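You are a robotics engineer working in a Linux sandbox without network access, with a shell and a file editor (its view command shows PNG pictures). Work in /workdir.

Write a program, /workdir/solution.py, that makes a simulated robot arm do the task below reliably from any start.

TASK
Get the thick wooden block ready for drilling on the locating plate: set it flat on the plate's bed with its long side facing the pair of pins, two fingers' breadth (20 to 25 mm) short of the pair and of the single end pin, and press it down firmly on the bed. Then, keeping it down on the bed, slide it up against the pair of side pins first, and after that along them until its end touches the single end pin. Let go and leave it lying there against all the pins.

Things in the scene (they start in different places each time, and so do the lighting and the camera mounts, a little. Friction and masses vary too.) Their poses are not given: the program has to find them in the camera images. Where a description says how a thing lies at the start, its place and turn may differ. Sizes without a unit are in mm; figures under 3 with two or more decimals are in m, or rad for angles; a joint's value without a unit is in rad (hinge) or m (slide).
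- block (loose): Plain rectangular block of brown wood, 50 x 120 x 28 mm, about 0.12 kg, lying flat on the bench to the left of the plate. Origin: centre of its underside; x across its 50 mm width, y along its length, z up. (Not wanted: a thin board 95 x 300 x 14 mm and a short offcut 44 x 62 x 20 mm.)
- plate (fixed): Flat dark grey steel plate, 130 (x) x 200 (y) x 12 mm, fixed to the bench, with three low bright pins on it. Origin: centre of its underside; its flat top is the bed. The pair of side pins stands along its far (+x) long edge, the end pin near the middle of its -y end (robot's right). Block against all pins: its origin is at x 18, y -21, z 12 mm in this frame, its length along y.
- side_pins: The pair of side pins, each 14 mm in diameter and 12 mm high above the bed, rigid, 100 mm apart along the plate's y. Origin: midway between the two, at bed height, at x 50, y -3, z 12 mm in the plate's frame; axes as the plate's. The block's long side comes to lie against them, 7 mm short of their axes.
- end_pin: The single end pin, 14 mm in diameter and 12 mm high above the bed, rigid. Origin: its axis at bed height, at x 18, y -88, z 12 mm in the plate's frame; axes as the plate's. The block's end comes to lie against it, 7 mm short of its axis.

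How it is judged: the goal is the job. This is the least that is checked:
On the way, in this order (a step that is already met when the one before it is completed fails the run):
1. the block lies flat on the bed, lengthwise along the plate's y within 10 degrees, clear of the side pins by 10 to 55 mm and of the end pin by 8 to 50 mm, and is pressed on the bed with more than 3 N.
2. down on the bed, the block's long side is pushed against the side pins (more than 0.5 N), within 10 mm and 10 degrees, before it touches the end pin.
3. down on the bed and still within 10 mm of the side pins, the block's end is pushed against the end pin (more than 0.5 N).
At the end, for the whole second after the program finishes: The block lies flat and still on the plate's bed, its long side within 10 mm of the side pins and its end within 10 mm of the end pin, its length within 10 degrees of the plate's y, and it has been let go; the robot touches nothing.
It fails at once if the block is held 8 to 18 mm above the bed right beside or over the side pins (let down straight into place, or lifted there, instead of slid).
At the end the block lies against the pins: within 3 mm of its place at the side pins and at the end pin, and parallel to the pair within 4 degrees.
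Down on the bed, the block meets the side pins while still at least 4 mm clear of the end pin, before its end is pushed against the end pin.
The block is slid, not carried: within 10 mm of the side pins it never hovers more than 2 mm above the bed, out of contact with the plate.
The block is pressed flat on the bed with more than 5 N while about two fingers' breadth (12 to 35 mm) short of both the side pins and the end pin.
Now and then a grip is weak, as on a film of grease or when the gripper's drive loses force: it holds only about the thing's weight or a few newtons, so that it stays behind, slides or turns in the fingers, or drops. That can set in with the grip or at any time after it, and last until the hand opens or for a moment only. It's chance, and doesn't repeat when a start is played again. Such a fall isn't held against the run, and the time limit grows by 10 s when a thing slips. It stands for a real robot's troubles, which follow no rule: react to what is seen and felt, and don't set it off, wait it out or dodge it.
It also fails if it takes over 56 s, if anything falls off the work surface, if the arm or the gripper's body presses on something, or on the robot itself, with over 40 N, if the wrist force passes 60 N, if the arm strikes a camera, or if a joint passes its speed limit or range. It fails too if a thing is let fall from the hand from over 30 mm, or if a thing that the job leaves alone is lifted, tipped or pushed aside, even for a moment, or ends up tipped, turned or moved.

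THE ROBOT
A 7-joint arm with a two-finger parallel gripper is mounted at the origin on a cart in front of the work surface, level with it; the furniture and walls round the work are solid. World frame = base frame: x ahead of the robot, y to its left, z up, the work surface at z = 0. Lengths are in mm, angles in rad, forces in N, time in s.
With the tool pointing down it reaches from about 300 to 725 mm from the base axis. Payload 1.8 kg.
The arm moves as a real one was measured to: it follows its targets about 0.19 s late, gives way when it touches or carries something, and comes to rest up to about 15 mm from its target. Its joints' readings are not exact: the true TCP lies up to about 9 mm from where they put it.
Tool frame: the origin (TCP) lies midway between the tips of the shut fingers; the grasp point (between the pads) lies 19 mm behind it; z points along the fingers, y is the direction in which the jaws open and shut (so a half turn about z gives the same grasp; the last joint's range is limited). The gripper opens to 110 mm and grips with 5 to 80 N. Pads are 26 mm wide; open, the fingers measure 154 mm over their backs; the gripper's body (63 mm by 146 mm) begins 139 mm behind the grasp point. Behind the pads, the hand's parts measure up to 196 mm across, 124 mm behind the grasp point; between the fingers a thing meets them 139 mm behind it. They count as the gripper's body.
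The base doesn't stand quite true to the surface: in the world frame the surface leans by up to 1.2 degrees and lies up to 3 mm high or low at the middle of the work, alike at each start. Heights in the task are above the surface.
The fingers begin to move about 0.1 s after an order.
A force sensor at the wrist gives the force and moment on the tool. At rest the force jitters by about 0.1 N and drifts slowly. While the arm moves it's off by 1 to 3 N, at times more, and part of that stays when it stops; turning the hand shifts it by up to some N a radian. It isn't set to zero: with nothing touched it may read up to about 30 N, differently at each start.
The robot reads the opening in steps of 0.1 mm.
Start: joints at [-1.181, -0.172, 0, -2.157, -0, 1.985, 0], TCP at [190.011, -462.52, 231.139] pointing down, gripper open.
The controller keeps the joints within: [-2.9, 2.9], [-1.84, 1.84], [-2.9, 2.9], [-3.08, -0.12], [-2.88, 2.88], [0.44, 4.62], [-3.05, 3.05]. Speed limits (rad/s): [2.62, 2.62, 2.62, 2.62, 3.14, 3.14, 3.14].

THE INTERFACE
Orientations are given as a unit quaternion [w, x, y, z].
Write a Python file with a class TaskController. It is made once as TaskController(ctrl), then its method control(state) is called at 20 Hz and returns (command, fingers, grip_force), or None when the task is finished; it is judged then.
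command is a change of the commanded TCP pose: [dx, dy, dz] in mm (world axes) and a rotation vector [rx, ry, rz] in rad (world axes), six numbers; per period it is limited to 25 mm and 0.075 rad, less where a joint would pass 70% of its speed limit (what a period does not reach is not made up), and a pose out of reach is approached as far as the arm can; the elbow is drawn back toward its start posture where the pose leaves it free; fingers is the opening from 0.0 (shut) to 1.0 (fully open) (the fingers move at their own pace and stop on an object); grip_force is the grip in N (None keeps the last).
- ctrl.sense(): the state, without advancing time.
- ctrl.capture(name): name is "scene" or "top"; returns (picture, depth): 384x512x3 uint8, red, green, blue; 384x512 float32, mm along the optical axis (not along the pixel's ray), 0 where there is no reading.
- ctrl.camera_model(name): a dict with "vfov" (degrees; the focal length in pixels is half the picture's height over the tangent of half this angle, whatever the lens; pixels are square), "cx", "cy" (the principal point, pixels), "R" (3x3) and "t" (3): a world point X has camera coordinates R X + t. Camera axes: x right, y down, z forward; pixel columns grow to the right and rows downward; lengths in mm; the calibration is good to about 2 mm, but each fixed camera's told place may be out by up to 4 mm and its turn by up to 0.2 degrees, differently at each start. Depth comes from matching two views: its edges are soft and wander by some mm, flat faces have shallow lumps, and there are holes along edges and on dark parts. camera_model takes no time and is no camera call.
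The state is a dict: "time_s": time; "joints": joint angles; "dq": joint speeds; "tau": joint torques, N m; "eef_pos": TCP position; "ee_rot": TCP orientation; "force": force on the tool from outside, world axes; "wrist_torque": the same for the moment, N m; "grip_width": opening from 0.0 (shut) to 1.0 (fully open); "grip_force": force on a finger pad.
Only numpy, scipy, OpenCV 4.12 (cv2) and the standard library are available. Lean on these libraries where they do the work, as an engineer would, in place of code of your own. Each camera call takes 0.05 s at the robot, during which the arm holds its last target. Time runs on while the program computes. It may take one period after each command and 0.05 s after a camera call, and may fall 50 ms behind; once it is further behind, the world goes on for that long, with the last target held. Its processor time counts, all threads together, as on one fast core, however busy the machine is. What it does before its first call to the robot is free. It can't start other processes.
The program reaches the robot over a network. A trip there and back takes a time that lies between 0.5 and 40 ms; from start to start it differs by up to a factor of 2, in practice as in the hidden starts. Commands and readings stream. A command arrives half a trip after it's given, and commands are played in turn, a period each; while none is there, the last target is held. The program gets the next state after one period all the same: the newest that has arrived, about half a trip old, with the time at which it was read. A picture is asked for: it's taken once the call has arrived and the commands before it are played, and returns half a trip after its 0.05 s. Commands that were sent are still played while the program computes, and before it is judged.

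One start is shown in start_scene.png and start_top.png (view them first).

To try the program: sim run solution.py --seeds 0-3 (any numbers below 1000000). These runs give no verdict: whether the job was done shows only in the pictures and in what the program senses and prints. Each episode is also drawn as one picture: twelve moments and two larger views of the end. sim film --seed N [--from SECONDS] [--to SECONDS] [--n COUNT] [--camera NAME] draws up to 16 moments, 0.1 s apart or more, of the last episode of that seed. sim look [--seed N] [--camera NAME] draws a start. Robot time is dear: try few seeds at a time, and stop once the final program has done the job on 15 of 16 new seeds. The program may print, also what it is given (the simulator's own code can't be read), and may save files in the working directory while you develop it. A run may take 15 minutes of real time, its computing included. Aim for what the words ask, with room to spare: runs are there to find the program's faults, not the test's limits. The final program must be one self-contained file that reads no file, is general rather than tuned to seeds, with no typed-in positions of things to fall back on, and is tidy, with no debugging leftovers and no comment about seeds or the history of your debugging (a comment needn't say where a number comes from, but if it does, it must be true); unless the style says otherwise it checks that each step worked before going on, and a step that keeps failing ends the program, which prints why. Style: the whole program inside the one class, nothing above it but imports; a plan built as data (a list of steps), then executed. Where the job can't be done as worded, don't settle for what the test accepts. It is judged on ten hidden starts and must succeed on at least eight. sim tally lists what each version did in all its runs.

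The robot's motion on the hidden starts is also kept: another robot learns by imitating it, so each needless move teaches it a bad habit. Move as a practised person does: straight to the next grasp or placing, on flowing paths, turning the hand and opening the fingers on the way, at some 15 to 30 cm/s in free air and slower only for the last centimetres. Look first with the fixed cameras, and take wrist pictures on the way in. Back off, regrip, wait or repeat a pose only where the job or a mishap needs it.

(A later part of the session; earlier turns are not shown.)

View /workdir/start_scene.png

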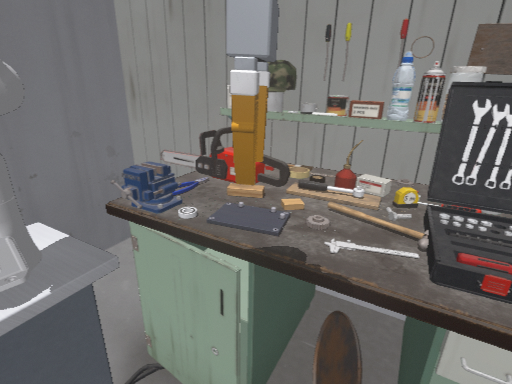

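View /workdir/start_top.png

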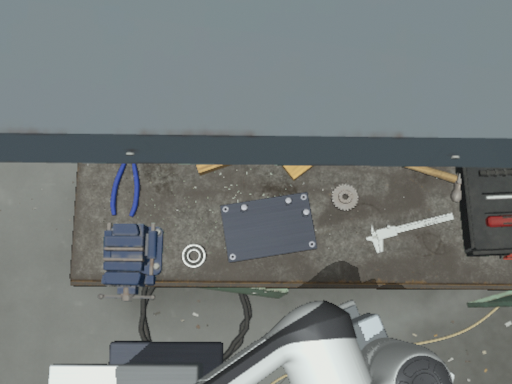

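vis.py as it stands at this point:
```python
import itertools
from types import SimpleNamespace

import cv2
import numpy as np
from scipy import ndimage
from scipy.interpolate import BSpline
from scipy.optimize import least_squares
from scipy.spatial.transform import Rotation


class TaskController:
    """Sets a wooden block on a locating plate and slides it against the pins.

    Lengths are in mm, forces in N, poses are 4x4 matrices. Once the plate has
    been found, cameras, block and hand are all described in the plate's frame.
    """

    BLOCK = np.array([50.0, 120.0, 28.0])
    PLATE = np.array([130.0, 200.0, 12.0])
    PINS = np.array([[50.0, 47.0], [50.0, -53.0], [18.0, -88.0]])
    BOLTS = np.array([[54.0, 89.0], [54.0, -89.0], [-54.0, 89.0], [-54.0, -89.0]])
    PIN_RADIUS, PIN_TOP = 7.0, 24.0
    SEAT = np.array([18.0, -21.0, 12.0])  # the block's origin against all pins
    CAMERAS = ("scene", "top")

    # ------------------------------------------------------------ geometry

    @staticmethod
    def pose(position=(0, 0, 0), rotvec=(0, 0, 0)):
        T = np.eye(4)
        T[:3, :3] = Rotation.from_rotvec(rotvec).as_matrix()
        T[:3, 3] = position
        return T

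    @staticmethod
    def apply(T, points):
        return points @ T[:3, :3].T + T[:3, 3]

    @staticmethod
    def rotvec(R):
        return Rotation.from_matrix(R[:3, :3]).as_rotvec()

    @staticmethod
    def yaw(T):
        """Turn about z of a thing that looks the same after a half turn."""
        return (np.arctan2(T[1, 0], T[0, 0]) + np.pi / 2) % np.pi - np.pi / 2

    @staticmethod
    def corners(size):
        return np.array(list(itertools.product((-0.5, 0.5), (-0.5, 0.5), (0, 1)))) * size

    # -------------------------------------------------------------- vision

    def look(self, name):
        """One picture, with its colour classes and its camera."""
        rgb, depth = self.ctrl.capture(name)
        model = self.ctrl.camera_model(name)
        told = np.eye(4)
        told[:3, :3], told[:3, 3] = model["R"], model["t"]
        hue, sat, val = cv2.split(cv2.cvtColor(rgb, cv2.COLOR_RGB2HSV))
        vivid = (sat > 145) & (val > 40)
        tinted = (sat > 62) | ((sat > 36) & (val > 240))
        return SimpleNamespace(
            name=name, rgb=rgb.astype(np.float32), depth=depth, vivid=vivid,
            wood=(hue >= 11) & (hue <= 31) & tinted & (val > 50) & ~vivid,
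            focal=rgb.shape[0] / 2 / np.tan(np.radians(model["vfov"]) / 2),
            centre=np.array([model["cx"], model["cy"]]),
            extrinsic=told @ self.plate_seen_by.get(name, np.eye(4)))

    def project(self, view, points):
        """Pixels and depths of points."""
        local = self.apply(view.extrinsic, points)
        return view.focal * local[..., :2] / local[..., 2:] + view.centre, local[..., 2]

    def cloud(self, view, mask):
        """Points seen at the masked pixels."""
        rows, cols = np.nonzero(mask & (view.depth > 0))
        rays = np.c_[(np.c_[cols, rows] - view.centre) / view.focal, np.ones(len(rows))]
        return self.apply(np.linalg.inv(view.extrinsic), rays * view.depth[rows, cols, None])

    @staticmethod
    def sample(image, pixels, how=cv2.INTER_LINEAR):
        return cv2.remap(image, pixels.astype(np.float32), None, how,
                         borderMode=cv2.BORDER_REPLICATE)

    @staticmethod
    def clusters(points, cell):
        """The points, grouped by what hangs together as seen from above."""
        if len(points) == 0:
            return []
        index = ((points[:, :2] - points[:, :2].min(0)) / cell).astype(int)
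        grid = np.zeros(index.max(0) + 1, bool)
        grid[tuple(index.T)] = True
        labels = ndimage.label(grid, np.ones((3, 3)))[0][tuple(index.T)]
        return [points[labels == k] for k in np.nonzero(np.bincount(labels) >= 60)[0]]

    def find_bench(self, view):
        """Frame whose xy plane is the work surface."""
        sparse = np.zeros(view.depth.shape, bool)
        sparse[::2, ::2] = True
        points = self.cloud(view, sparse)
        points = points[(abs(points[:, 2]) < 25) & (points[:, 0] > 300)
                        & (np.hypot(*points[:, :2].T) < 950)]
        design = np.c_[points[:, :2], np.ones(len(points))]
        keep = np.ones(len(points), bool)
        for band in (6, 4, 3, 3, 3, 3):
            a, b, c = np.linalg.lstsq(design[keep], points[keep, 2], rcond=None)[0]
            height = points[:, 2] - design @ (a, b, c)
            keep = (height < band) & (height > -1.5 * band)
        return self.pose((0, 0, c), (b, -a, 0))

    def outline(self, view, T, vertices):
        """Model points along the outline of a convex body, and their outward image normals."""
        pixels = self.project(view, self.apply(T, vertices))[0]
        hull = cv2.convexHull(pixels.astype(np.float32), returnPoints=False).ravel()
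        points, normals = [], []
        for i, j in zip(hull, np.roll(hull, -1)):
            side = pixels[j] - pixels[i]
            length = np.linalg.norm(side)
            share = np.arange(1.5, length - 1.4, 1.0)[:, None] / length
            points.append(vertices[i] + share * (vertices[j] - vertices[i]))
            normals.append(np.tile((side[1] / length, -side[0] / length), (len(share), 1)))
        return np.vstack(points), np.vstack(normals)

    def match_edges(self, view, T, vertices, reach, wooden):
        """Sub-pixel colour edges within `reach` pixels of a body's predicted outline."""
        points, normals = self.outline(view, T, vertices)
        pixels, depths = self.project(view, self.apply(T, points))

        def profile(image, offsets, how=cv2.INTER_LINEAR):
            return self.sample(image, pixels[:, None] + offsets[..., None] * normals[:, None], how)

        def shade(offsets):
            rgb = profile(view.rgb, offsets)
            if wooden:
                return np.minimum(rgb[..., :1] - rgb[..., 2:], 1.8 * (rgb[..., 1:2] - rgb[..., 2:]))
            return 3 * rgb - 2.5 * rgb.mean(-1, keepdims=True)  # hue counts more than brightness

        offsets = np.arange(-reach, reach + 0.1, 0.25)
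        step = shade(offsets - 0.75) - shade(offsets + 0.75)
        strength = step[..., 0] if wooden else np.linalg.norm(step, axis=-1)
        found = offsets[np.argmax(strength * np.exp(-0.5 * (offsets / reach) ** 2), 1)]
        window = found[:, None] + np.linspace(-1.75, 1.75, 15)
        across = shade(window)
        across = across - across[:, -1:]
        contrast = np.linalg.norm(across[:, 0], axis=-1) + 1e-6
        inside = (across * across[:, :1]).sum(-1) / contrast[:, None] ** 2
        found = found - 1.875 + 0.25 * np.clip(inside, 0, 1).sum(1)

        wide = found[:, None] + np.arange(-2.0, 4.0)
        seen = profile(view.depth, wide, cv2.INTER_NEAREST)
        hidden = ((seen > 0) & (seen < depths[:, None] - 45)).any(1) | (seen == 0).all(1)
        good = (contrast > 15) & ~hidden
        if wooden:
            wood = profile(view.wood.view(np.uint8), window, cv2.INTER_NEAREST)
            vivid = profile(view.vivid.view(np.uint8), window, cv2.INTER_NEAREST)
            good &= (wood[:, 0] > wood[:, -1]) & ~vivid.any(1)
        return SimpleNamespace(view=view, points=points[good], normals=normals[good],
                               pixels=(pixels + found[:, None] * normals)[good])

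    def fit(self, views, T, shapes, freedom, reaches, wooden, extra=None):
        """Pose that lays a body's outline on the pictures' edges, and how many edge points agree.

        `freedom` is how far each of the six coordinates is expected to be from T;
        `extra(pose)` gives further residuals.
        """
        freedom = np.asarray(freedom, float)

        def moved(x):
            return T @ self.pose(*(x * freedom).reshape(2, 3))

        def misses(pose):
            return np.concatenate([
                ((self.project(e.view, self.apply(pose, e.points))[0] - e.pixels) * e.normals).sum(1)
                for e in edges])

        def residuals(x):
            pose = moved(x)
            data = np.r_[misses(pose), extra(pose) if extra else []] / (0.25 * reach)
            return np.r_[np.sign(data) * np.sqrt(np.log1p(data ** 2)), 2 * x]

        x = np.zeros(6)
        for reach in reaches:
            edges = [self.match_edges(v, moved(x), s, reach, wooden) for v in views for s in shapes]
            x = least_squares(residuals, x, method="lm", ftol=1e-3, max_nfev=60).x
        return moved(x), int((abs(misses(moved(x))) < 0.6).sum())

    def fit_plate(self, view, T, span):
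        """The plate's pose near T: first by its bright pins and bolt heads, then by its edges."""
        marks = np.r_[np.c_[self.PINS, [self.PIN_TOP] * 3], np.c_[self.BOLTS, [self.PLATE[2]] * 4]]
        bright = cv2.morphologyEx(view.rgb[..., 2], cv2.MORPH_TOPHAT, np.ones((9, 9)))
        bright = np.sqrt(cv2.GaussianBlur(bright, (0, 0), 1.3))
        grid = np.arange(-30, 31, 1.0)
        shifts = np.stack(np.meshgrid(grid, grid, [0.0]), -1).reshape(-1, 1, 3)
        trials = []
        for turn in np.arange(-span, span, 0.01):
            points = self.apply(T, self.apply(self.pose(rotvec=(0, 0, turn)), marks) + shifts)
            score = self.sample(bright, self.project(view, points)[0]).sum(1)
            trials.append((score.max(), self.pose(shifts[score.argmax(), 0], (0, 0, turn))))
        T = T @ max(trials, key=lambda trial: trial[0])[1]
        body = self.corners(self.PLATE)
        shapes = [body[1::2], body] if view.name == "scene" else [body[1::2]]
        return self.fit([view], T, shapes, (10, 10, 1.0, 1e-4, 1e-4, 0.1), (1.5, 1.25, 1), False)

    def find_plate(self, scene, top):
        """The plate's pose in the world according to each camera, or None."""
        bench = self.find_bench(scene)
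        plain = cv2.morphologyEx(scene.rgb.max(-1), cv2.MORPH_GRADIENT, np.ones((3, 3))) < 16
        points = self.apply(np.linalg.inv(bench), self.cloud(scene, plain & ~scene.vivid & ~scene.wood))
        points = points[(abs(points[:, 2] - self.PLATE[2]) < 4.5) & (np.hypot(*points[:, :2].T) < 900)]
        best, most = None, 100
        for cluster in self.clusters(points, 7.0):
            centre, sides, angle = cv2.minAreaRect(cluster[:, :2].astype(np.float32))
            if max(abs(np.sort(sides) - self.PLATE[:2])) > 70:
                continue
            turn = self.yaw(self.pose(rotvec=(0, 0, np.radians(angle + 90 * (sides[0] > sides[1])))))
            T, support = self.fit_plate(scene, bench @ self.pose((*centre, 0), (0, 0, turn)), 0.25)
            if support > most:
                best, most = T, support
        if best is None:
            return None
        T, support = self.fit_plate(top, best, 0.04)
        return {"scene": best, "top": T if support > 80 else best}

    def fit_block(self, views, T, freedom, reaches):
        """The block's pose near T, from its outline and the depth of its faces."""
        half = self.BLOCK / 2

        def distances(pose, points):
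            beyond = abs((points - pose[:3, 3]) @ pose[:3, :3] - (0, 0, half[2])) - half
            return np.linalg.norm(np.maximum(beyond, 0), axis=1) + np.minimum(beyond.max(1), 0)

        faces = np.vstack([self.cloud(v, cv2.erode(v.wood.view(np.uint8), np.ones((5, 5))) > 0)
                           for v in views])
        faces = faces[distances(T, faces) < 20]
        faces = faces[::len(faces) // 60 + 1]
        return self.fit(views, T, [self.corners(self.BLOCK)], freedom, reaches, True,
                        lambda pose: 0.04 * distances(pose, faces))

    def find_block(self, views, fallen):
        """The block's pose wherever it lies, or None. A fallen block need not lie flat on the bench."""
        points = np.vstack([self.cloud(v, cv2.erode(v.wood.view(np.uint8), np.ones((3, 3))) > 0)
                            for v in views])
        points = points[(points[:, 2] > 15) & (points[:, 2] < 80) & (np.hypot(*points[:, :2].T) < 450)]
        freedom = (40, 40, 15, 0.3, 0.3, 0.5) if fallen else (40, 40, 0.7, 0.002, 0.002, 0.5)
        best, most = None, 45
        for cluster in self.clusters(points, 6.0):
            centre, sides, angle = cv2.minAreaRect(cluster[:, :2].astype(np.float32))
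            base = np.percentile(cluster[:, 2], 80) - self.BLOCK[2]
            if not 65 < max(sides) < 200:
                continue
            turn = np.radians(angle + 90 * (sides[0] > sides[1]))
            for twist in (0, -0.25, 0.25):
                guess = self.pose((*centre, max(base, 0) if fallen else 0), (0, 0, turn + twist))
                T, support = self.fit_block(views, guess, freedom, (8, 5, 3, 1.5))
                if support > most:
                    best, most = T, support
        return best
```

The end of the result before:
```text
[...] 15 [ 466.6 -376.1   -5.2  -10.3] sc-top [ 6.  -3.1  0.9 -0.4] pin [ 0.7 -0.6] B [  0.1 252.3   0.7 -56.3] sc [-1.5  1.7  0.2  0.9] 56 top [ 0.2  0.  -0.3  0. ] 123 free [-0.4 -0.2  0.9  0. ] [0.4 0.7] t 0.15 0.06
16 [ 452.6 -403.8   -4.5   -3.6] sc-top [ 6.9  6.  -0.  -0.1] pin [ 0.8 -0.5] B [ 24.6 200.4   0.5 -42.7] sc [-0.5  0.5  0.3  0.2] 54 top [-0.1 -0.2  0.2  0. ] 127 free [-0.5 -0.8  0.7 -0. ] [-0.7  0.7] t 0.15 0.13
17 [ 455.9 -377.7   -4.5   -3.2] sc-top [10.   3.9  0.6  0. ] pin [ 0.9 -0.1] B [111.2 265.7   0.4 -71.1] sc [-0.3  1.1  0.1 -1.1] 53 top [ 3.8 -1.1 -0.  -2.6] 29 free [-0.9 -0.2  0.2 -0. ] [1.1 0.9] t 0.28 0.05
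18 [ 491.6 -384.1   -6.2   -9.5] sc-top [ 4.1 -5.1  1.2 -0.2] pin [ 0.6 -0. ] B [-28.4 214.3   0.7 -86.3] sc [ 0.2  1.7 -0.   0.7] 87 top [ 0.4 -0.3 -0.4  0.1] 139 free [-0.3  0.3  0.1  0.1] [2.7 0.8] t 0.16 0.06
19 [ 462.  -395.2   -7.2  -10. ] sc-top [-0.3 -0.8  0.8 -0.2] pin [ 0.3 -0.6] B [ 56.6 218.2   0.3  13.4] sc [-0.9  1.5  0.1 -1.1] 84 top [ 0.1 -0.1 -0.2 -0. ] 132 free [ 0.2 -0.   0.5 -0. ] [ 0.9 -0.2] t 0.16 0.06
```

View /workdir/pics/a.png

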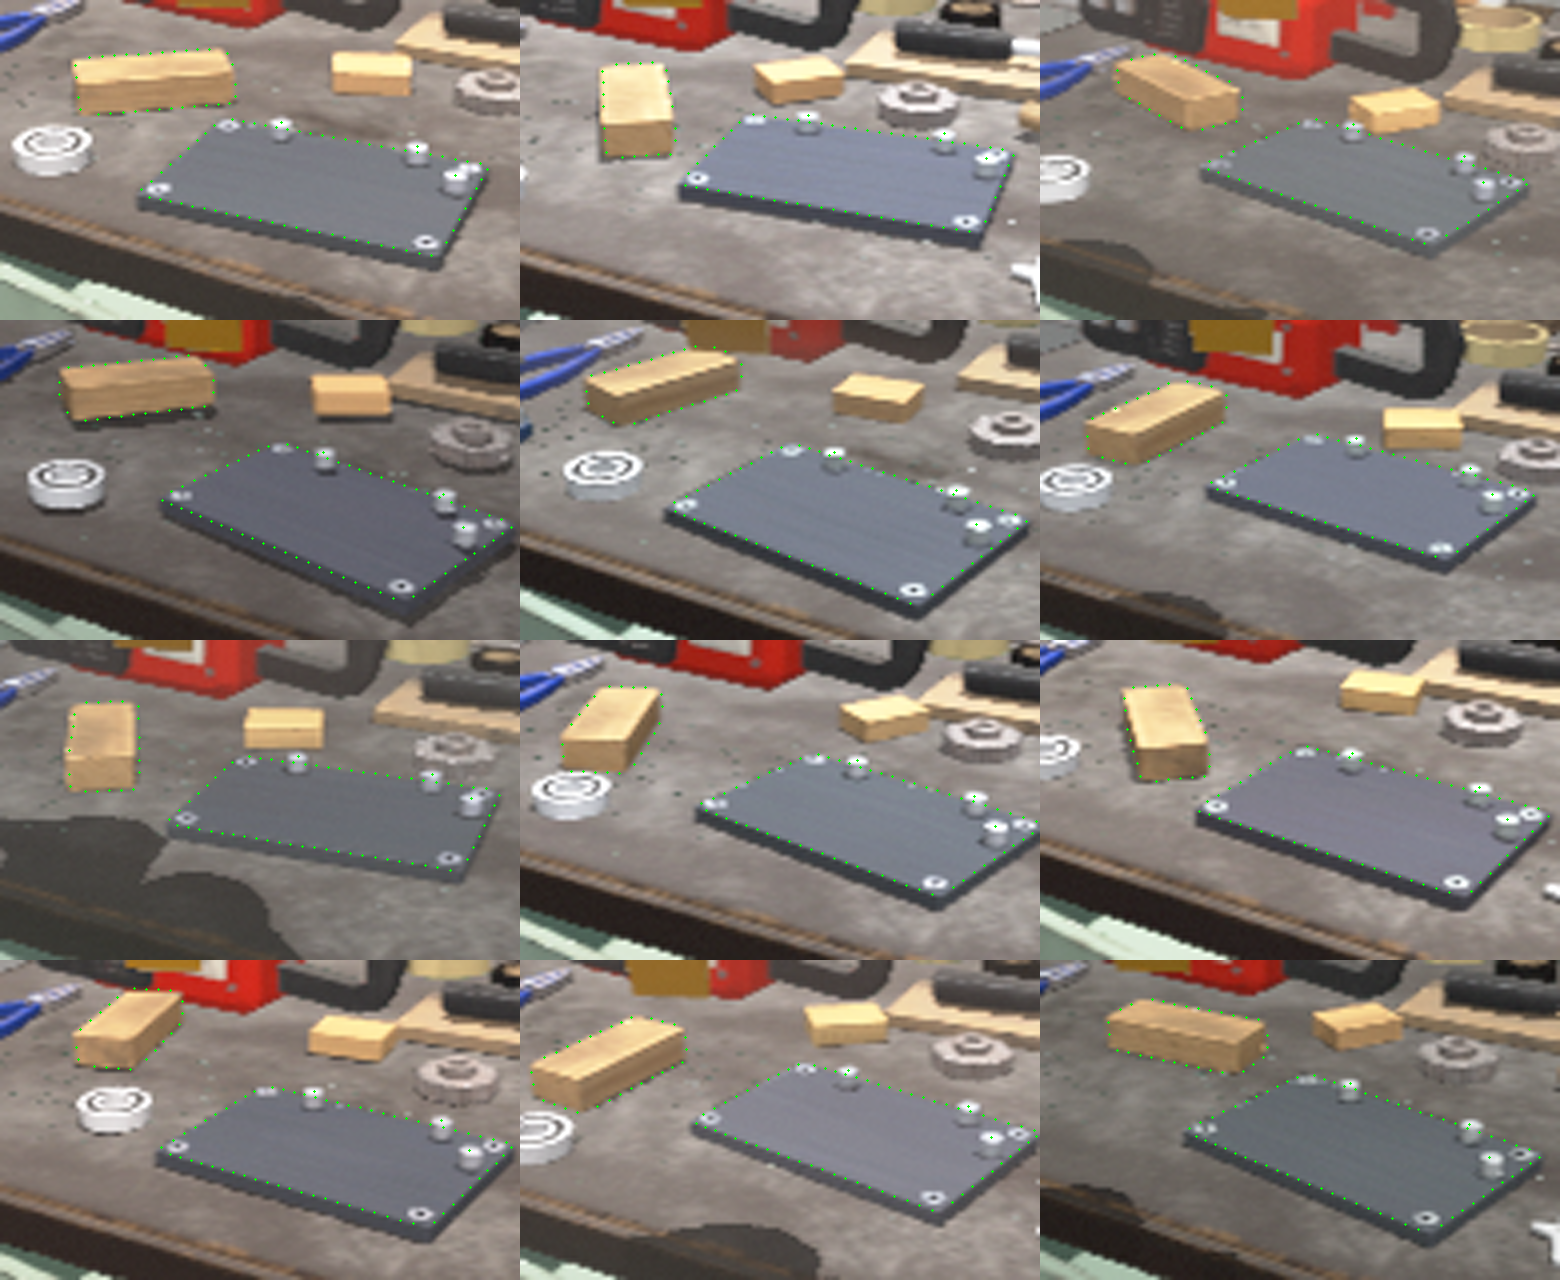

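```bash
cd /workdir; python3 - <<'E'
t=open('vision.txt').read()
t=t.replace("(10, 10, 1.0, 1e-4, 1e-4, 0.1)","(10, 10, 0.2, 1e-4, 1e-4, span)")
t=t.replace('''        return {"scene": best, "top": T if support > 80 else best}
''','''        if support < 80:
            return {"scene": best, "top": best}
        best[:3, :3] = T[:3, :3]  # the turn is seen best from above
        return {"scene": self.fit_plate(scene, best, 1e-4)[0], "top": T}
''')
open('vision.txt','w').write(t)
E
cat head.txt vision.txt > vis.py; python3 tv.py | cut -c1-175
cat vis.py > ident.py; cat >> ident.py <<'E'

    def __init__(s,ctrl):
        s.ctrl=ctrl;s.plate_seen_by={};s.g=s.run();s.log=[];s.pics=[];s.f=1.0;s.tag=''
    def control(s,st):
        s.st=st
        r=next(s.g,None)
        if r is None:
            import pickle;pickle.dump((s.log,s.pics),open('/workdir/data/ident.pkl','wb'))
        return r
    def hand(s):
        T=np.eye(4);T[:3,:3]=Rotation.from_quat(np.roll(s.st['ee_rot'],-1)).as_matrix();T[:3,3]=s.st['eef_pos'];return np.linalg.inv(s.P)@T
    def send(s,T):
        R=s.P[:3,:3];d=np.r_[R@(T[:3,3]-s.cmd[:3,3]),R@s.rotvec(T[:3,:3]@s.cmd[:3,:3].T)];s.cmd=T.copy()
        s.log.append(dict(s.st,cmd=T.copy(),hand=s.hand(),F=R.T@s.st['force'],M=R.T@s.st['wrist_torque'],tag=s.tag))
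        yield d,s.f,40
    def go(s,T,n,w=10):
        A=s.cmd.copy();rv=s.rotvec(T[:3,:3]@A[:3,:3].T)
        for u in np.r_[np.arange(1,n+1)/n,np.ones(w)]:
            u=u*u*(3-2*u);X=s.pose(rotvec=u*rv)@A;X[:3,3]=A[:3,3]+u*(T-A)[:3,3];yield from s.send(X)
    def servo(s,T,n):
        for i in range(n):
            H=s.hand();X=s.pose(rotvec=.12*s.rotvec(T[:3,:3]@H[:3,:3].T))@s.cmd;X[:3,3]=s.cmd[:3,3]+.12*(T-H)[:3,3];yield from s.send(X)
    def snap(s): s.pics.append((s.tag,s.hand(),[s.look(n) for n in s.CAMERAS]))
    def push(s,d,lim,n):
        d=np.array(d,float);F0=s.log[-1]['F']
        for i in range(n):
            yield from s.send(s.pose(d)@s.cmd)
            if -(s.log[-1]['F']-F0)@d/np.linalg.norm(d)>lim:break
        yield from s.go(s.cmd.copy(),1,8)
    def run(s):
        V=[s.look(n) for n in s.CAMERAS];P=s.plate_seen_by=s.find_plate(*V)
        for v in V:v.extrinsic=v.extrinsic@P[v.name]
        s.P=P['top'].copy();s.P[:3,3]=(P['top'][:3,3]+P['scene'][:3,3])/2
        B=s.find_block(V,False);s.cmd=s.hand();print(B)
        G=np.array([[0,-1,0,0],[-1,0,0,3],[0,0,-1,9],[0,0,0,1.]])
        s.f=.75;s.tag='app';yield from s.go(s.pose((0,0,45))@B@G,40)
        s.tag='serv';yield from s.servo(s.pose((0,0,45))@B@G,25);s.snap()
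        s.tag='down';yield from s.go(s.pose((0,0,-45))@s.cmd,15,6);yield from s.servo(B@G,15)
        s.f=0;s.tag='close';yield from s.go(s.cmd.copy(),1,16);s.snap()
        s.tag='lift';yield from s.go(s.pose((0,0,55))@s.cmd,15,8);s.snap()
        S=s.pose((-4.5,1.5,12))@G
        s.tag='carry';yield from s.go(s.pose((0,0,43))@S,30)
        s.tag='low';yield from s.go(s.pose((0,0,15))@S,10,5);yield from s.servo(s.pose((0,0,12))@S,20);s.snap()
        s.tag='press';yield from s.push((0,0,-.7),10,60);s.snap()
        s.tag='side';yield from s.push((.8,0,0),14,65);s.snap()
        s.tag='end';yield from s.push((0,-.8,0),18,70);s.snap()
        s.f=.65;s.tag='open';yield from s.go(s.cmd.copy(),1,10)
        s.tag='up';yield from s.go(s.pose((0,0,80))@s.cmd,15,6);s.snap()
E
sim run ident.py --seeds 0; cat > pl.py <<'E'
import pickle,sys,numpy as np
from vis import TaskController as C
np.set_printoptions(precision=1,suppress=True,linewidth=220,floatmode='fixed',sign=' ')
L,P=pickle.load(open(sys.argv[1],'rb'))
f=lambda a:' '.join('%6.1f'%x for x in a)
for l in L[::3]: print('%5.2f %-6s'%(l['time_s'],l['tag']),f(l['hand'][:3,3]),'|c-h',f((l['cmd']-l['hand'])[:3,3]),'|r',f(np.degrees(C.rotvec(l['cmd'][:3,:3]@l['hand'][:3,:3].T))),'|F',f(l['F']-L[0]['F']),'|w %.1f %.0f'%(l['grip_width']*110,l['grip_force']))
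E
python3 pl.py data/ident.pkl; ls pics
```

```text
0 [ 419.5 -292.3    2.3    2.6] sc-top [-3.8 -3.8 -0.1 -0. ] pin [0.1 0.6] B [179.  136.7  -0.4  80.4] sc [-1.4  0.4 -0.1  0.1] 56 top [ 0.5 -0.3 -0.2 -0.3] 53 free [ 0.3  0.3
1 [ 434.7 -358.7   -0.6   10.3] sc-top [ 2.6 -7.8 -0.  -0. ] pin [ 0.6 -0.5] B [151.3 127.   -0.9 -50.8] sc [-1.4  0.6 -0.1 -1. ] 53 top [ 0.3 -0.2 -0.1 -0.3] 65 free [ 0.5 -0
2 [ 472.1 -306.8   -3.4   -9.4] sc-top [-2.7  4.  -0.  -0. ] pin [0.5 0.4] B [ 76.9 202.9   0.5  34.4] sc [ 0.3  1.6 -0.1 -0.3] 76 top [ 0.  -0.1 -0.1 -0.1] 87 free [-0.4 -0. 
3 [ 424.6 -320.    -1.     2. ] sc-top [-0.2  4.4 -0.1 -0. ] pin [ 0.2 -0.1] B [149.8 105.8  -0.9 -22.2] sc [-2.1  0.5 -0.  -1.8] 71 top [ 0.2 -0.2 -0.   0.1] 57 free [ 0.   0
4 [ 516.8 -354.1   -0.6   -9.4] sc-top [ 4.9  0.3 -0.  -0. ] pin [ 0.4 -0.6] B [ 21.7 200.3   0.1  88.6] sc [-2.1  1.   0.  -1.3] 60 top [ 0.4 -1.  -0.1 -1.6] 41 free [ 0.3 -0
5 [ 520.5 -375.9    0.8   -5. ] sc-top [ 2.3 -0.6 -0.1 -0. ] pin [ 0.7 -0.5] B [ -2.8 201.4  -0.2 -31.4] sc [-0.4  1.7  0.1 -1.1] 61 top [ 0.3 -0.3 -0.4 -0.1] 118 free [ 1.  -
6 [ 478.4 -390.4    0.3   -2.8] sc-top [ 1.9  3.4 -0.  -0. ] pin [ 0.7 -0.3] B [ 80.6 201.9  -0.3  41. ] sc [-0.4 -0.5  0.  -2.8] 77 top [0.6 0.2 0.3 1. ] 48 free [ 0.2  0.3 -
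7 [ 431.5 -397.    -4.1   -6.3] sc-top [-0.8  0.3 -0.1 -0. ] pin [ 0.6 -0.6] B [ 99.1 274.8  -0.4  18. ] sc [-1.6  0.8  0.1 -0.2] 81 top [ 0.3 -0.2  0.2  0.2] 35 free [-0.2  0
8 [ 431.4 -373.7   -1.4    6.5] sc-top [ 5.9  2.5  0.1 -0. ] pin [ 0.8 -0.2] B [104.8 177.8   0.1  34.8] sc [-0.5  0.9  0.   0.6] 89 top [ 0.1 -0.1  0.1 -0. ] 90 free [ 0.9  0
9 [ 507.6 -396.2    1.5    6.4] sc-top [-7.  -1.3 -0.2 -0. ] pin [ 0.6 -0.3] B [ 44.  181.8   0.2 -61.7] sc [-0.7  2.3  0.1  0.6] 55 top [-2.  -1.2 -0.2  0.2] 120 free [-2.3 -
10 [ 506.9 -331.8    3.1   -8.1] sc-top [ 0.6 -1.8 -0.  -0. ] pin [ 0.4 -0.3] B [ 41.4 225.4  -0.3 -14.2] sc [-0.6  2.  -0.1 -0.9] 65 top [ 0.1 -0.2 -0.1 -0. ] 67 free [-0.1  
11 [ 450.3 -384.    -1.7  -10.8] sc-top [-0.9  1.2 -0.  -0. ] pin [0.4 0.3] B [ 67.3 255.5   0.   60.1] sc [ 2.8 -0.3 -0.2 -0.9] 73 top [-0.1  0.1 -0.2  0. ] 105 free [-0.1 -0
12 [ 433.5 -352.2   -4.1   -7.5] sc-top [ 3.9 -0.9 -0.  -0. ] pin [ 0.5 -0.5] B [ 92.7 257.1  -0.1  80.1] sc [-0.8  0.4 -0.  -0.2] 70 top [ 0.1 -0.   0.   0. ] 60 free [0.1 0.
13 [ 522.4 -331.4    1.3   -5.5] sc-top [-2.7  0.6 -0.1 -0. ] pin [-0.2 -0.2] B [  9.7 213.5   0.1 -84. ] sc [ 0.3  1.  -0.2 -0. ] 76 top [ 0.1 -0.3 -0.1 -0.1] 80 free [-0.2  
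14 [ 500.7 -367.5    2.1    8.4] sc-top [-0.9 -4.7 -0.2 -0. ] pin [ 0.5 -0.8] B [ 47.3 205.4   0.  -62.9] sc [ 2.6  2.7 -0.1 -0.1] 53 top [ 0.  -0.1 -0.3  0.1] 142 free [-0.5 
15 [ 466.1 -375.9   -2.3  -10.3] sc-top [ 2.9 -5.1 -0.1 -0. ] pin [ 0.6 -0.7] B [  0.2 251.7   0.5 -56.2] sc [0.9 1.7 0.  0.6] 58 top [-0.  -0.  -0.4 -0.1] 122 free [-0.5 -0.2
16 [ 452.1 -403.5   -1.7   -3.6] sc-top [ 2.9  3.5 -0.2 -0. ] pin [ 0.8 -0.4] B [ 24.5 200.    0.2 -42.6] sc [0.2 0.2 0.1 0. ] 55 top [-0.1 -0.1  0.1 -0. ] 121 free [-0.6 -0.9
17 [ 455.6 -377.7   -3.2   -3.2] sc-top [ 8.7  3.   0.1 -0. ] pin [ 0.9 -0. ] B [111.2 265.5   0.3 -71. ] sc [-0.1  1.2 -0.  -1. ] 53 top [ 4.2 -0.7 -0.1 -2.3] 29 free [-0.8 -
18 [ 491.  -383.9   -2.8   -9.5] sc-top [ 1.3 -6.9 -0.2 -0. ] pin [ 0.6 -0.1] B [-27.8 213.7   0.3 -86.2] sc [ 1.3  2.1 -0.2  0.7] 84 top [ 0.1 -0.2 -0.5 -0.1] 139 free [-0.2 
19 [ 461.6 -395.    -4.5  -10. ] sc-top [-3.1 -2.8 -0.2 -0. ] pin [ 0.2 -0.5] B [ 56.6 217.6   0.2  13.4] sc [ 0.5  1.6 -0.1 -1.4] 84 top [ 0.1 -0.  -0.3  0. ] 130 free [ 0.1 
seed 0: ran (25.74 s, 0.34 s of it while the program computed)
  peaks (forces smoothed over 0.04 s; joint_speed as a share of its limit): {'wrist_N': 30.91, 'joint_speed': 0.32}
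  printed:
    [[ 1.64597648e-01 -9.86360789e-01 -9.42182227e-05  1.79105717e+02]
     [ 9.86360793e-01  1.64597650e-01 -1.62802066e-05  1.36776547e+02]
     [ 3.15662555e-05 -9.02534771e-05  9.99999995e-01 -4.21675312e-01]
     [ 0.00000000e+00  0.00000000e+00  0.00000000e+00  1.00000000e+00]]
seed 0 drawn, picture: /workdir/pics/film_21_0.png
1 run
 0.00 app    -232.0 -155.0  234.7 |c-h    0.8    0.5   -0.3 |r    0.0   -0.0    0.1 |F    0.0    0.0    0.0 |w 109.9 0
 0.49 app    -231.9 -155.0  234.6 |c-h   11.4    8.2   -5.1 |r    0.0   -0.0    1.7 |F   -0.3    0.1   -0.1 |w 103.2 0
 0.64 app    -228.4 -153.4  234.3 |c-h   29.5   22.1  -14.3 |r    0.1   -0.1    4.5 |F   -1.2   -0.2    0.6 |w 83.4 0
 0.79 app    -214.6 -143.9  229.1 |c-h   46.4   34.5  -22.7 |r   -0.3   -0.5    7.1 |F   -1.7   -0.1    0.1 |w 82.5 0
 0.94 app    -188.3 -127.6  217.2 |c-h   57.6   45.1  -27.4 |r   -0.3   -1.0    9.0 |F   -1.6   -1.4   -0.2 |w 82.5 0
 1.09 app    -152.3 -103.7  201.1 |c-h   64.0   51.6  -30.2 |r   -0.1   -1.2   10.3 |F   -1.1   -0.4    0.0 |w 82.5 0
 1.24 app    -111.9  -73.2  184.5 |c-h   68.7   53.3  -33.6 |r    0.2   -1.1   11.2 |F   -1.7    0.5   -0.1 |w 82.5 0
 1.39 app     -69.4  -39.6  167.5 |c-h   72.0   52.6  -36.9 |r    0.6   -1.0   11.5 |F   -1.4    0.8   -0.2 |w 82.5 0
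 1.54 app     -25.4   -5.2  148.8 |c-h   72.4   50.0  -37.9 |r    0.9   -0.7   11.5 |F   -1.4    0.7    0.3 |w 82.5 0
 1.69 app      17.1   31.9  127.4 |c-h   70.9   42.2  -34.7 |r    0.6   -0.3   11.1 |F   -1.8   -0.2   -0.9 |w 82.5 0
 1.84 app      57.1   66.1  108.5 |c-h   66.3   33.4  -31.5 |r    0.2   -0.1   10.2 |F   -1.8    0.2   -0.4 |w 82.5 0
 1.99 app      93.9   94.0   92.5 |c-h   57.4   25.5  -27.9 |r    0.1   -0.1    8.6 |F   -1.8    0.4   -0.1 |w 82.5 0
 2.14 app     125.7  116.7   78.2 |c-h   43.9   15.9  -21.7 |r   -0.1   -0.2    6.5 |F   -2.5    0.6    0.0 |w 82.5 0
 2.29 app     150.5  134.4   66.0 |c-h   25.7    2.9  -12.4 |r   -0.4   -0.3    3.9 |F   -1.7    0.3   -0.2 |w 82.5 0
 2.44 app     166.5  145.1   57.6 |c-h    9.6   -7.9   -4.0 |r   -0.7   -0.3    1.8 |F   -1.9    0.5   -0.8 |w 82.5 0
 2.59 app     172.3  146.0   54.0 |c-h    3.9   -8.7   -0.4 |r   -0.8   -0.3    1.1 |F   -2.5   -0.4   -0.4 |w 82.5 0
 2.74 app     172.8  141.9   53.9 |c-h    3.4   -4.7   -0.3 |r   -0.5   -0.3    0.9 |F   -2.7   -0.6   -0.5 |w 82.5 0
 2.89 serv    172.8  139.3   54.0 |c-h    4.1   -2.6   -0.5 |r   -0.3   -0.4    1.0 |F   -2.8   -1.1    0.1 |w 82.5 0
 3.04 serv    172.9  138.4   53.8 |c-h    5.3   -2.1   -0.4 |r   -0.1   -0.6    1.0 |F   -2.8   -0.5   -0.1 |w 82.5 0
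 3.19 serv    173.1  137.5   53.8 |c-h    6.1   -1.5   -0.4 |r    0.2   -0.8    0.9 |F   -2.6   -0.9   -0.2 |w 82.5 0
 3.34 serv    173.4  136.2   54.0 |c-h    6.8    0.1   -0.7 |r    0.6   -1.0    0.6 |F   -2.8   -0.8   -0.1 |w 82.5 0
 3.49 serv    174.0  135.5   54.1 |c-h    7.2    1.3   -1.0 |r    0.8   -1.1    0.4 |F   -3.0   -0.5    0.0 |w 82.5 0
 3.64 serv    174.8  135.7   54.0 |c-h    6.9    1.7   -1.1 |r    0.8   -1.1    0.3 |F   -3.0   -0.8   -0.3 |w 82.5 0
 3.79 serv    175.5  136.3   53.8 |c-h    6.5    1.6   -1.0 |r    0.7   -1.1    0.3 |F   -2.8   -0.8   -0.0 |w 82.5 0
 3.94 serv    176.1  136.8   53.6 |c-h    6.0    1.2   -0.9 |r    0.6   -1.0    0.3 |F   -3.0   -0.6   -0.3 |w 82.5 0
 4.09 down    176.4  137.2   53.4 |c-h    5.7    0.9   -1.2 |r    0.6   -1.0    0.3 |F   -2.9   -0.5   -0.1 |w 82.5 0
 4.37 down    176.6  137.5   53.1 |c-h    5.5    0.6   -8.2 |r    0.5   -0.9    0.4 |F   -2.9   -0.5   -0.2 |w 82.5 0
 4.52 down    177.2  137.1   52.2 |c-h    4.9    1.0  -19.7 |r    0.6   -0.9    0.4 |F   -2.9   -0.7    0.3 |w 82.5 0
 4.67 down    178.9  136.7   46.0 |c-h    3.2    1.5  -26.6 |r    0.6   -0.7    0.4 |F   -2.9   -1.2    0.2 |w 82.5 0
 4.82 down    180.2  136.6   33.3 |c-h    1.8    1.6  -23.4 |r    0.5   -0.7    0.4 |F   -2.6   -0.8   -0.1 |w 82.5 0
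 4.97 down    180.4  136.8   19.1 |c-h    1.7    1.3  -11.4 |r    0.4   -0.8    0.4 |F   -2.6   -0.8   -0.1 |w 82.5 0
 5.12 down    180.0  137.0    9.8 |c-h    2.1    1.1   -2.1 |r    0.4   -0.9    0.4 |F   -3.1   -0.7   -0.8 |w 82.5 0
 5.27 down    179.7  137.1    7.8 |c-h    1.9    1.0    0.0 |r    0.3   -1.0    0.3 |F   -2.7   -1.1    0.6 |w 82.5 0
 5.42 down    180.0  137.1    7.8 |c-h    0.3    1.1    0.4 |r    0.2   -0.9    0.3 |F   -2.8   -0.7    0.2 |w 82.5 0
 5.57 down    180.1  136.9    7.7 |c-h   -1.2    1.4    0.8 |r    0.2   -0.9    0.3 |F   -2.9   -0.9    0.2 |w 82.5 0
 5.72 down    180.0  136.7    7.5 |c-h   -2.6    1.8    1.3 |r    0.2   -0.9    0.3 |F   -2.7   -0.7   -0.0 |w 82.5 0
 5.87 down    180.0  136.5    7.4 |c-h   -3.9    2.3    1.8 |r    0.2   -1.0    0.3 |F   -2.7   -0.7    0.3 |w 82.5 0
 6.02 close   179.7  136.4    7.0 |c-h   -4.5    2.6    2.5 |r    0.2   -1.0    0.3 |F   -2.8   -0.5    0.1 |w 82.5 0
 6.17 close   179.1  136.5    6.2 |c-h   -3.9    2.4    3.3 |r    0.2   -1.0    0.3 |F   -3.0   -0.6    0.1 |w 75.7 0
 6.32 close   178.7  136.6    6.0 |c-h   -3.5    2.4    3.5 |r    0.2   -1.0    0.4 |F   -2.7   -0.5    0.8 |w 47.7 40
 6.47 close   178.7  136.6    6.1 |c-h   -3.5    2.4    3.4 |r    0.2   -1.0    0.4 |F   -2.7   -0.5   -0.2 |w 48.8 12
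 6.62 close   178.6  136.6    6.1 |c-h   -3.5    2.4    3.4 |r    0.3   -1.0    0.4 |F   -2.7   -0.4   -0.0 |w 49.6 3
 6.77 close   178.6  136.6    6.1 |c-h   -3.4    2.4    3.4 |r    0.3   -1.0    0.4 |F   -2.6   -0.7   -0.0 |w 49.6 3
 7.04 lift    178.6  136.6    6.1 |c-h   -3.4    2.4    6.0 |r    0.3   -1.0    0.4 |F   -2.7   -0.4    0.0 |w 49.6 3
 7.19 lift    178.7  136.5    6.5 |c-h   -3.6    2.5   17.3 |r    0.3   -1.0    0.4 |F   -2.7   -0.4   -0.2 |w 49.6 3
 7.34 lift    180.8  135.9   10.5 |c-h   -5.7    3.0   29.3 |r    0.4   -0.6    0.4 |F   -2.6   -0.8   -0.9 |w 49.5 3
 7.49 lift    185.3  134.7   21.8 |c-h  -10.1    4.2   33.0 |r    0.6    0.2    0.4 |F   -2.6   -0.2   -0.2 |w 49.2 3
 7.64 lift    185.5  133.9   38.1 |c-h  -10.3    5.1   25.7 |r    0.8    0.5    0.4 |F   -2.8   -0.9   -0.3 |w 8.7 0
 7.79 lift    184.6  133.7   54.1 |c-h   -9.4    5.3   10.4 |r    0.9    0.6    0.4 |F   -2.7   -0.4    0.5 |w 0.4 0
 7.94 lift    184.5  133.8   62.7 |c-h   -9.3    5.1    1.9 |r    1.0    0.8    0.4 |F   -2.9   -0.5    0.7 |w 0.4 0
 8.09 lift    184.3  134.0   63.4 |c-h   -9.2    4.9    1.1 |r    1.0    0.8    0.4 |F   -2.7   -0.6   -0.1 |w 0.4 0
 8.37 carry   184.1  134.0   63.3 |c-h  -14.0    1.2    1.2 |r    1.0    0.7   -1.9 |F   -2.7   -0.8   -0.2 |w 0.4 0
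 8.52 carry   183.2  133.1   62.8 |c-h  -26.7   -8.1    1.6 |r    1.0    0.7   -7.7 |F   -2.5    0.1    0.1 |w 0.4 0
 8.67 carry   176.0  126.4   60.4 |c-h  -39.7  -16.5    4.0 |r    0.8    0.5  -13.5 |F   -1.9   -0.6   -0.7 |w 0.4 0
 8.82 carry   159.5  113.1   58.4 |c-h  -47.6  -21.5    5.9 |r    0.6   -0.1  -17.7 |F   -1.8    0.3   -1.0 |w 0.4 0
 8.97 carry   135.9   96.2   58.3 |c-h  -50.5  -24.5    5.9 |r    0.4   -0.8  -20.2 |F   -2.0   -0.9    0.8 |w 0.4 0
 9.12 carry   108.4   76.6   59.4 |c-h  -49.7  -24.8    4.8 |r    0.2   -1.2  -21.0 |F   -1.8   -0.3    0.5 |w 0.4 0
 9.27 carry    79.9   55.5   60.1 |c-h  -45.6  -22.0    4.0 |r    0.1   -1.3  -20.2 |F   -0.1   -0.1   -0.0 |w 0.4 0
 9.42 carry    52.1   35.9   60.3 |c-h  -37.9  -17.4    3.7 |r    0.0   -1.4  -17.7 |F   -0.5   -0.2    0.6 |w 0.4 0
 9.57 carry    27.7   19.7   60.4 |c-h  -27.1  -11.4    3.6 |r   -0.1   -1.4  -13.6 |F    0.2   -0.6    0.1 |w 0.4 0
 9.72 carry     9.1    7.9   60.7 |c-h  -13.6   -3.4    3.3 |r   -0.2   -1.4   -7.9 |F   -0.6   -0.6   -0.5 |w 0.4 0
 9.87 carry    -1.8    1.6   61.0 |c-h   -2.7    2.9    3.0 |r   -0.3   -1.3   -3.1 |F   -0.1   -0.7   -0.2 |w 0.4 0
10.02 carry    -4.8    0.5   61.4 |c-h    0.3    4.0    2.6 |r   -0.3   -1.3   -1.5 |F    0.2   -0.3   -0.1 |w 0.4 0
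10.17 carry    -4.3    1.4   61.4 |c-h   -0.2    3.1    2.6 |r   -0.3   -1.3   -1.1 |F    0.8    0.0    0.0 |w 0.4 0
10.32 low      -3.5    2.3   61.4 |c-h   -1.0    2.2   -0.3 |r   -0.3   -1.2   -1.0 |F    0.9   -0.5   -0.1 |w 0.4 0
10.47 low      -3.4    2.3   61.1 |c-h   -1.1    2.2  -11.1 |r   -0.3   -1.2   -1.0 |F    1.3   -0.2    0.3 |w 0.4 0
10.62 low      -3.8    2.5   58.2 |c-h   -0.7    2.0  -19.2 |r   -0.2   -0.9   -1.0 |F    1.0   -0.6    0.6 |w 0.4 0
10.77 low      -5.4    3.5   50.2 |c-h    0.9    1.0  -14.2 |r    0.0   -0.8   -1.0 |F    0.3   -0.4    0.5 |w 0.4 0
10.92 low      -7.0    4.5   40.9 |c-h    2.5   -0.0   -4.9 |r   -0.0   -1.0   -1.0 |F    1.1   -0.4   -0.7 |w 0.4 0
11.07 low      -7.4    4.8   37.0 |c-h    3.6   -0.4   -2.1 |r   -0.1   -1.4   -1.2 |F    1.0   -0.2   -0.4 |w 0.4 0
11.22 low      -6.8    4.5   37.0 |c-h    3.9   -0.1   -3.4 |r   -0.1   -1.6   -1.5 |F    0.4   -0.0   -0.5 |w 0.4 0
11.37 low      -4.9    3.7   37.2 |c-h    2.5    0.9   -5.1 |r   -0.1   -1.5   -1.5 |F    0.5   -0.4    0.1 |w 0.4 0
11.52 low      -4.1    3.5   36.3 |c-h    1.5    1.4   -5.5 |r   -0.0   -1.2   -1.5 |F    0.8   -0.3   -0.0 |w 0.4 0
11.67 low      -4.1    4.0   34.6 |c-h    1.4    1.2   -4.7 |r   -0.0   -1.1   -1.4 |F    0.7   -0.5    0.2 |w 0.4 0
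11.82 low      -4.5    4.5   33.3 |c-h    1.7    0.8   -3.5 |r   -0.1   -1.0   -1.3 |F    1.0   -0.4   -0.1 |w 0.4 0
11.97 low      -4.6    4.8   32.6 |c-h    1.9    0.4   -2.8 |r   -0.1   -1.0   -1.2 |F    1.0   -0.2   -0.1 |w 0.4 0
12.24 press    -4.4    5.0   32.5 |c-h    1.7    0.2   -4.9 |r   -0.1   -1.0   -1.1 |F    1.0   -0.3   -0.1 |w 0.4 0
12.39 press    -4.2    4.9   32.2 |c-h    1.5    0.3   -6.6 |r   -0.1   -0.9   -1.1 |F    1.0   -0.2    0.2 |w 0.4 0
12.54 press    -4.2    4.9   30.5 |c-h    1.5    0.3   -7.0 |r   -0.1   -0.9   -1.1 |F    1.0   -0.2    0.1 |w 0.4 0
12.69 press    -4.3    5.0   28.2 |c-h    1.6    0.2   -6.8 |r   -0.1   -0.9   -1.1 |F    0.8   -0.3    0.1 |w 0.4 0
12.84 press    -4.4    5.0   25.8 |c-h    1.7    0.2   -6.5 |r   -0.1   -0.9   -1.1 |F    0.9   -0.2    0.2 |w 0.4 0
12.99 press    -4.4    4.9   23.7 |c-h    1.7    0.3   -6.5 |r   -0.1   -0.9   -1.1 |F    1.0   -0.6    0.3 |w 0.4 0
13.14 press    -4.4    4.9   21.6 |c-h    1.6    0.3   -6.5 |r   -0.1   -0.9   -1.1 |F    1.1   -0.5    0.3 |w 0.4 0
13.29 press    -4.3    4.9   19.5 |c-h    1.6    0.3   -6.5 |r   -0.1   -0.9   -1.1 |F    0.8   -0.4   -0.1 |w 0.4 0
13.44 press    -4.3    4.9   17.4 |c-h    1.6    0.3   -6.5 |r   -0.1   -0.9   -1.1 |F    0.5    0.0    0.1 |w 0.4 0
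13.59 press    -4.3    4.9   15.3 |c-h    1.6    0.3   -6.5 |r   -0.1   -0.9   -1.1 |F    0.9   -0.3   -0.1 |w 0.4 0
13.74 press    -4.3    4.9   13.2 |c-h    1.6    0.3   -6.5 |r   -0.1   -0.9   -1.1 |F    0.9   -0.2    0.7 |w 0.4 0
13.89 press    -4.2    4.8   12.7 |c-h    1.4    0.4   -8.1 |r   -0.1   -0.9   -1.1 |F    0.3    0.4    3.0 |w 0.4 2
14.04 press    -4.1    4.8   12.6 |c-h    1.4    0.4  -10.1 |r   -0.1   -0.9   -1.1 |F    0.0    0.6    3.7 |w 0.4 2
14.19 press    -4.1    4.8   12.4 |c-h    1.4    0.4  -12.0 |r   -0.1   -0.8   -1.1 |F   -0.2    0.5    5.1 |w 0.4 2
14.34 press    -4.1    4.8   12.1 |c-h    1.3    0.4  -13.8 |r   -0.1   -0.8   -1.1 |F   -0.7    0.7    6.4 |w 0.4 3
14.49 press    -4.0    4.7   11.9 |c-h    1.3    0.5  -15.7 |r   -0.0   -0.7   -1.1 |F   -0.8    1.0    7.6 |w 0.4 4
14.64 press    -4.0    4.7   11.7 |c-h    1.2    0.5  -17.6 |r   -0.0   -0.7   -1.1 |F   -1.3    1.0    8.7 |w 0.4 4
14.79 press    -3.9    4.7   11.5 |c-h    1.2    0.5  -19.5 |r   -0.0   -0.6   -1.1 |F   -1.5    1.3   10.2 |w 0.4 5
14.94 press    -3.9    4.7   11.3 |c-h    1.2    0.5  -19.3 |r    0.0   -0.6   -1.1 |F   -1.9    1.4   11.5 |w 0.4 6
15.09 press    -3.9    4.7   11.2 |c-h    1.1    0.5  -19.3 |r    0.0   -0.6   -1.1 |F   -2.0    1.7   11.8 |w 0.4 6
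15.24 press    -3.9    4.7   11.2 |c-h    1.1    0.5  -19.3 |r   -0.0   -0.6   -1.1 |F   -1.8    1.7   11.8 |w 0.4 6
15.51 side     -3.9    4.7   11.2 |c-h    3.5    0.5  -19.2 |r   -0.0   -0.6   -1.0 |F   -2.0    1.4   11.7 |w 0.4 6
15.66 side     -3.8    4.8   11.2 |c-h    5.8    0.4  -19.2 |r   -0.0   -0.6   -1.0 |F   -2.3    1.0   11.5 |w 0.4 6
15.81 side     -3.7    4.9   11.3 |c-h    8.1    0.3  -19.3 |r   -0.0   -0.5   -1.0 |F   -2.9    0.4   11.8 |w 0.4 6
15.96 side     -3.5    5.0   11.2 |c-h   10.4    0.2  -19.2 |r   -0.0   -0.5   -0.9 |F   -3.5    0.2   12.0 |w 0.4 6
16.11 side     -3.4    5.0   11.2 |c-h   12.6    0.2  -19.2 |r   -0.0   -0.5   -0.8 |F   -4.4    0.1   12.1 |w 0.4 6
16.26 side     -3.1    4.9   11.1 |c-h   14.8    0.3  -19.1 |r   -0.0   -0.5   -0.7 |F   -5.7    0.5   13.2 |w 0.4 7
16.41 side     -2.8    4.9   11.0 |c-h   16.9    0.3  -19.0 |r   -0.0   -0.5   -0.7 |F   -7.2    0.5   14.1 |w 0.4 7
16.56 side     -2.6    4.9   10.9 |c-h   19.0    0.4  -18.9 |r   -0.0   -0.5   -0.6 |F   -8.2    0.7   14.7 |w 0.4 7
16.71 side     -2.3    4.8   10.8 |c-h   21.1    0.4  -18.8 |r   -0.0   -0.5   -0.5 |F   -9.5    1.2   15.7 |w 0.4 8
16.86 side     -2.0    4.8   10.8 |c-h   23.2    0.5  -18.8 |r   -0.0   -0.5   -0.5 |F  -10.7    1.1   16.3 |w 0.4 8
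17.01 side     -1.7    4.8   10.8 |c-h   25.4    0.4  -18.8 |r   -0.1   -0.6   -0.4 |F  -11.4    0.7   16.3 |w 0.4 8
17.16 side     -1.6    4.8   10.7 |c-h   27.7    0.5  -18.7 |r   -0.2   -0.7   -0.3 |F  -12.2    0.9   16.8 |w 0.4 8
17.31 side     -1.4    4.7   10.7 |c-h   29.9    0.5  -18.7 |r   -0.3   -0.9   -0.3 |F  -13.2    0.7   16.8 |w 0.4 8
17.46 side     -1.2    4.7   10.7 |c-h   32.1    0.5  -18.7 |r   -0.4   -1.1   -0.3 |F  -13.7    0.6   16.9 |w 0.4 8
17.61 side     -1.1    4.6   10.7 |c-h   34.4    0.6  -18.7 |r   -0.4   -1.3   -0.2 |F  -14.6    0.9   17.2 |w 0.4 9
17.76 side     -0.9    4.6   10.7 |c-h   36.6    0.6  -18.7 |r   -0.5   -1.5   -0.2 |F  -15.3    0.7   17.5 |w 0.4 9
17.91 side     -0.8    4.6   10.6 |c-h   38.9    0.6  -18.6 |r   -0.6   -1.7   -0.2 |F  -15.9    0.8   17.6 |w 0.4 9
18.06 side     -0.6    4.5   10.6 |c-h   38.7    0.7  -18.6 |r   -0.7   -1.9   -0.2 |F  -16.1    0.7   17.9 |w 0.4 9
18.21 side     -0.6    4.5   10.6 |c-h   38.7    0.7  -18.6 |r   -0.7   -2.1   -0.2 |F  -16.6    0.9   18.2 |w 0.4 9
18.36 side     -0.6    4.5   10.6 |c-h   38.7    0.7  -18.6 |r   -0.7   -2.1   -0.2 |F  -16.3    0.9   18.3 |w 0.4 9
18.63 end      -0.6    4.5   10.6 |c-h   38.7   -1.7  -18.6 |r   -0.7   -2.1   -0.2 |F  -16.3    0.7   18.1 |w 0.4 9
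18.78 end      -0.5    4.5   10.6 |c-h   38.6   -4.1  -18.6 |r   -0.8   -2.2   -0.2 |F  -16.7    1.1   18.4 |w 0.4 9
18.93 end      -0.6    4.3   10.6 |c-h   38.7   -6.3  -18.6 |r   -0.8   -2.3   -0.2 |F  -16.3    1.7   18.4 |w 0.4 9
19.08 end      -0.6    4.1   10.6 |c-h   38.7   -8.5  -18.6 |r   -0.9   -2.4   -0.2 |F  -16.3    2.6   18.6 |w 0.4 9
19.23 end      -0.7    3.9   10.6 |c-h   38.8  -10.7  -18.6 |r   -1.0   -2.5   -0.2 |F  -16.0    3.8   19.0 |w 0.4 9
19.38 end      -0.8    3.7   10.6 |c-h   38.8  -12.9  -18.6 |r   -1.2   -2.6   -0.1 |F  -15.9    4.6   18.9 |w 0.4 9
19.53 end      -0.8    3.5   10.5 |c-h   38.9  -15.1  -18.5 |r   -1.3   -2.8   -0.1 |F  -15.6    5.4   18.9 |w 0.4 9
19.68 end      -0.9    3.3   10.5 |c-h   38.9  -17.3  -18.5 |r   -1.4   -2.9   -0.1 |F  -15.3    6.4   19.2 |w 0.4 10
19.83 end      -0.9    3.1   10.5 |c-h   39.0  -19.5  -18.5 |r   -1.5   -3.0   -0.1 |F  -15.2    7.1   19.4 |w 0.4 10
19.98 end      -1.0    2.9   10.5 |c-h   39.0  -21.7  -18.5 |r   -1.6   -3.1   -0.0 |F  -15.2    7.7   19.5 |w 0.4 10
20.13 end      -1.0    2.7   10.5 |c-h   39.0  -23.9  -18.5 |r   -1.7   -3.3   -0.0 |F  -14.9    8.7   19.8 |w 0.4 10
20.28 end      -1.0    2.5   10.5 |c-h   39.1  -26.1  -18.5 |r   -1.8   -3.4    0.0 |F  -14.9    9.3   19.8 |w 0.4 10
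20.43 end      -1.0    2.3   10.5 |c-h   39.1  -28.3  -18.5 |r   -2.0   -3.5    0.1 |F  -14.4   10.1   19.9 |w 0.4 10
20.58 end      -1.0    2.1   10.5 |c-h   39.1  -30.5  -18.5 |r   -2.1   -3.6    0.1 |F  -14.3   11.0   20.0 |w 0.4 10
20.73 end      -1.1    2.0   10.5 |c-h   39.2  -32.8  -18.5 |r   -2.2   -3.8    0.1 |F  -14.2   11.8   20.0 |w 0.4 10
20.88 end      -1.1    1.7   10.5 |c-h   39.2  -34.9  -18.5 |r   -2.3   -3.9    0.1 |F  -14.1   12.4   20.4 |w 0.4 10
21.03 end      -1.1    1.5   10.4 |c-h   39.2  -37.1  -18.4 |r   -2.5   -4.0    0.2 |F  -14.0   13.4   20.4 |w 0.4 10
21.18 end      -1.2    1.3   10.4 |c-h   39.2  -39.3  -18.4 |r   -2.6   -4.1    0.2 |F  -13.9   14.2   20.5 |w 0.4 10
21.33 end      -1.2    1.1   10.4 |c-h   39.2  -41.5  -18.4 |r   -2.7   -4.2    0.1 |F  -13.5   14.9   20.8 |w 0.4 10
21.48 end      -1.2    0.9   10.4 |c-h   39.3  -43.7  -18.4 |r   -2.9   -4.3    0.1 |F  -13.7   15.7   20.9 |w 0.4 10
21.63 end      -1.2    0.7   10.4 |c-h   39.2  -45.9  -18.4 |r   -3.1   -4.4    0.1 |F  -13.5   16.2   20.7 |w 0.4 10
21.78 end      -1.2    0.5   10.4 |c-h   39.3  -48.1  -18.4 |r   -3.3   -4.5    0.1 |F  -13.3   17.1   21.1 |w 0.4 10
21.93 end      -1.2    0.2   10.4 |c-h   39.3  -50.2  -18.4 |r   -3.5   -4.5    0.1 |F  -12.9   16.9   21.2 |w 0.4 10
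22.08 end       1.4   -3.5   10.8 |c-h   36.7  -47.3  -18.8 |r   -3.4   -4.3    0.1 |F   -9.6   13.8   17.3 |w 0.4 8
22.23 end       4.6   -7.7   10.3 |c-h   33.5  -43.0  -18.3 |r   -3.3   -4.1    0.1 |F  -12.5   16.9   22.2 |w 0.4 11
22.38 end       4.6   -7.6   10.2 |c-h   33.5  -43.2  -18.2 |r   -3.3   -4.1    0.1 |F  -12.6   16.6   22.2 |w 0.4 11
22.66 open      4.6   -7.6   10.2 |c-h   33.5  -43.2  -18.2 |r   -3.3   -4.1    0.2 |F  -12.6   16.7   22.2 |w 0.4 11
22.81 open      9.7  -12.3   11.6 |c-h   28.3  -38.5  -19.6 |r   -2.8   -3.4    0.2 |F   -4.1    6.1    9.1 |w 23.2 4
22.96 open     23.3  -28.3   10.8 |c-h   14.7  -22.5  -18.8 |r   -1.4   -1.8    0.4 |F   -4.7    9.8   16.9 |w 67.5 9
23.11 open     25.1  -29.1   10.8 |c-h   13.0  -21.7  -18.8 |r   -1.3   -1.7    0.3 |F   -5.9    9.3   17.0 |w 71.2 8
23.26 up       25.1  -29.2   10.8 |c-h   13.0  -21.6  -10.5 |r   -1.3   -1.7    0.3 |F   -5.7    9.2   16.9 |w 71.3 8
23.41 up       25.5  -29.6   11.2 |c-h   12.5  -21.2    9.0 |r   -1.3   -1.7    0.3 |F   -5.8    8.7   14.0 |w 71.3 7
23.56 up       28.4  -32.9   14.0 |c-h    9.7  -17.9   29.9 |r   -1.0   -1.3    0.4 |F    1.0    0.7   -1.0 |w 71.4 0
23.71 up       38.5  -45.2   25.2 |c-h   -0.4   -5.6   38.4 |r   -0.1   -0.1    0.6 |F    0.6   -0.9   -0.2 |w 71.5 0
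23.86 up       44.2  -51.9   42.9 |c-h   -6.1    1.1   29.0 |r    0.3    0.4    0.7 |F    1.5   -0.4   -0.1 |w 71.5 0
24.01 up       46.3  -53.1   61.5 |c-h   -8.2    2.3   10.5 |r    0.4    0.6    0.6 |F    0.9   -0.2    1.1 |w 71.5 0
24.16 up       46.7  -52.9   70.4 |c-h   -8.6    2.1    1.6 |r    0.6    0.8    0.6 |F    0.9   -0.1    1.2 |w 71.5 0
a.png
b.png
film_21_0.png
```

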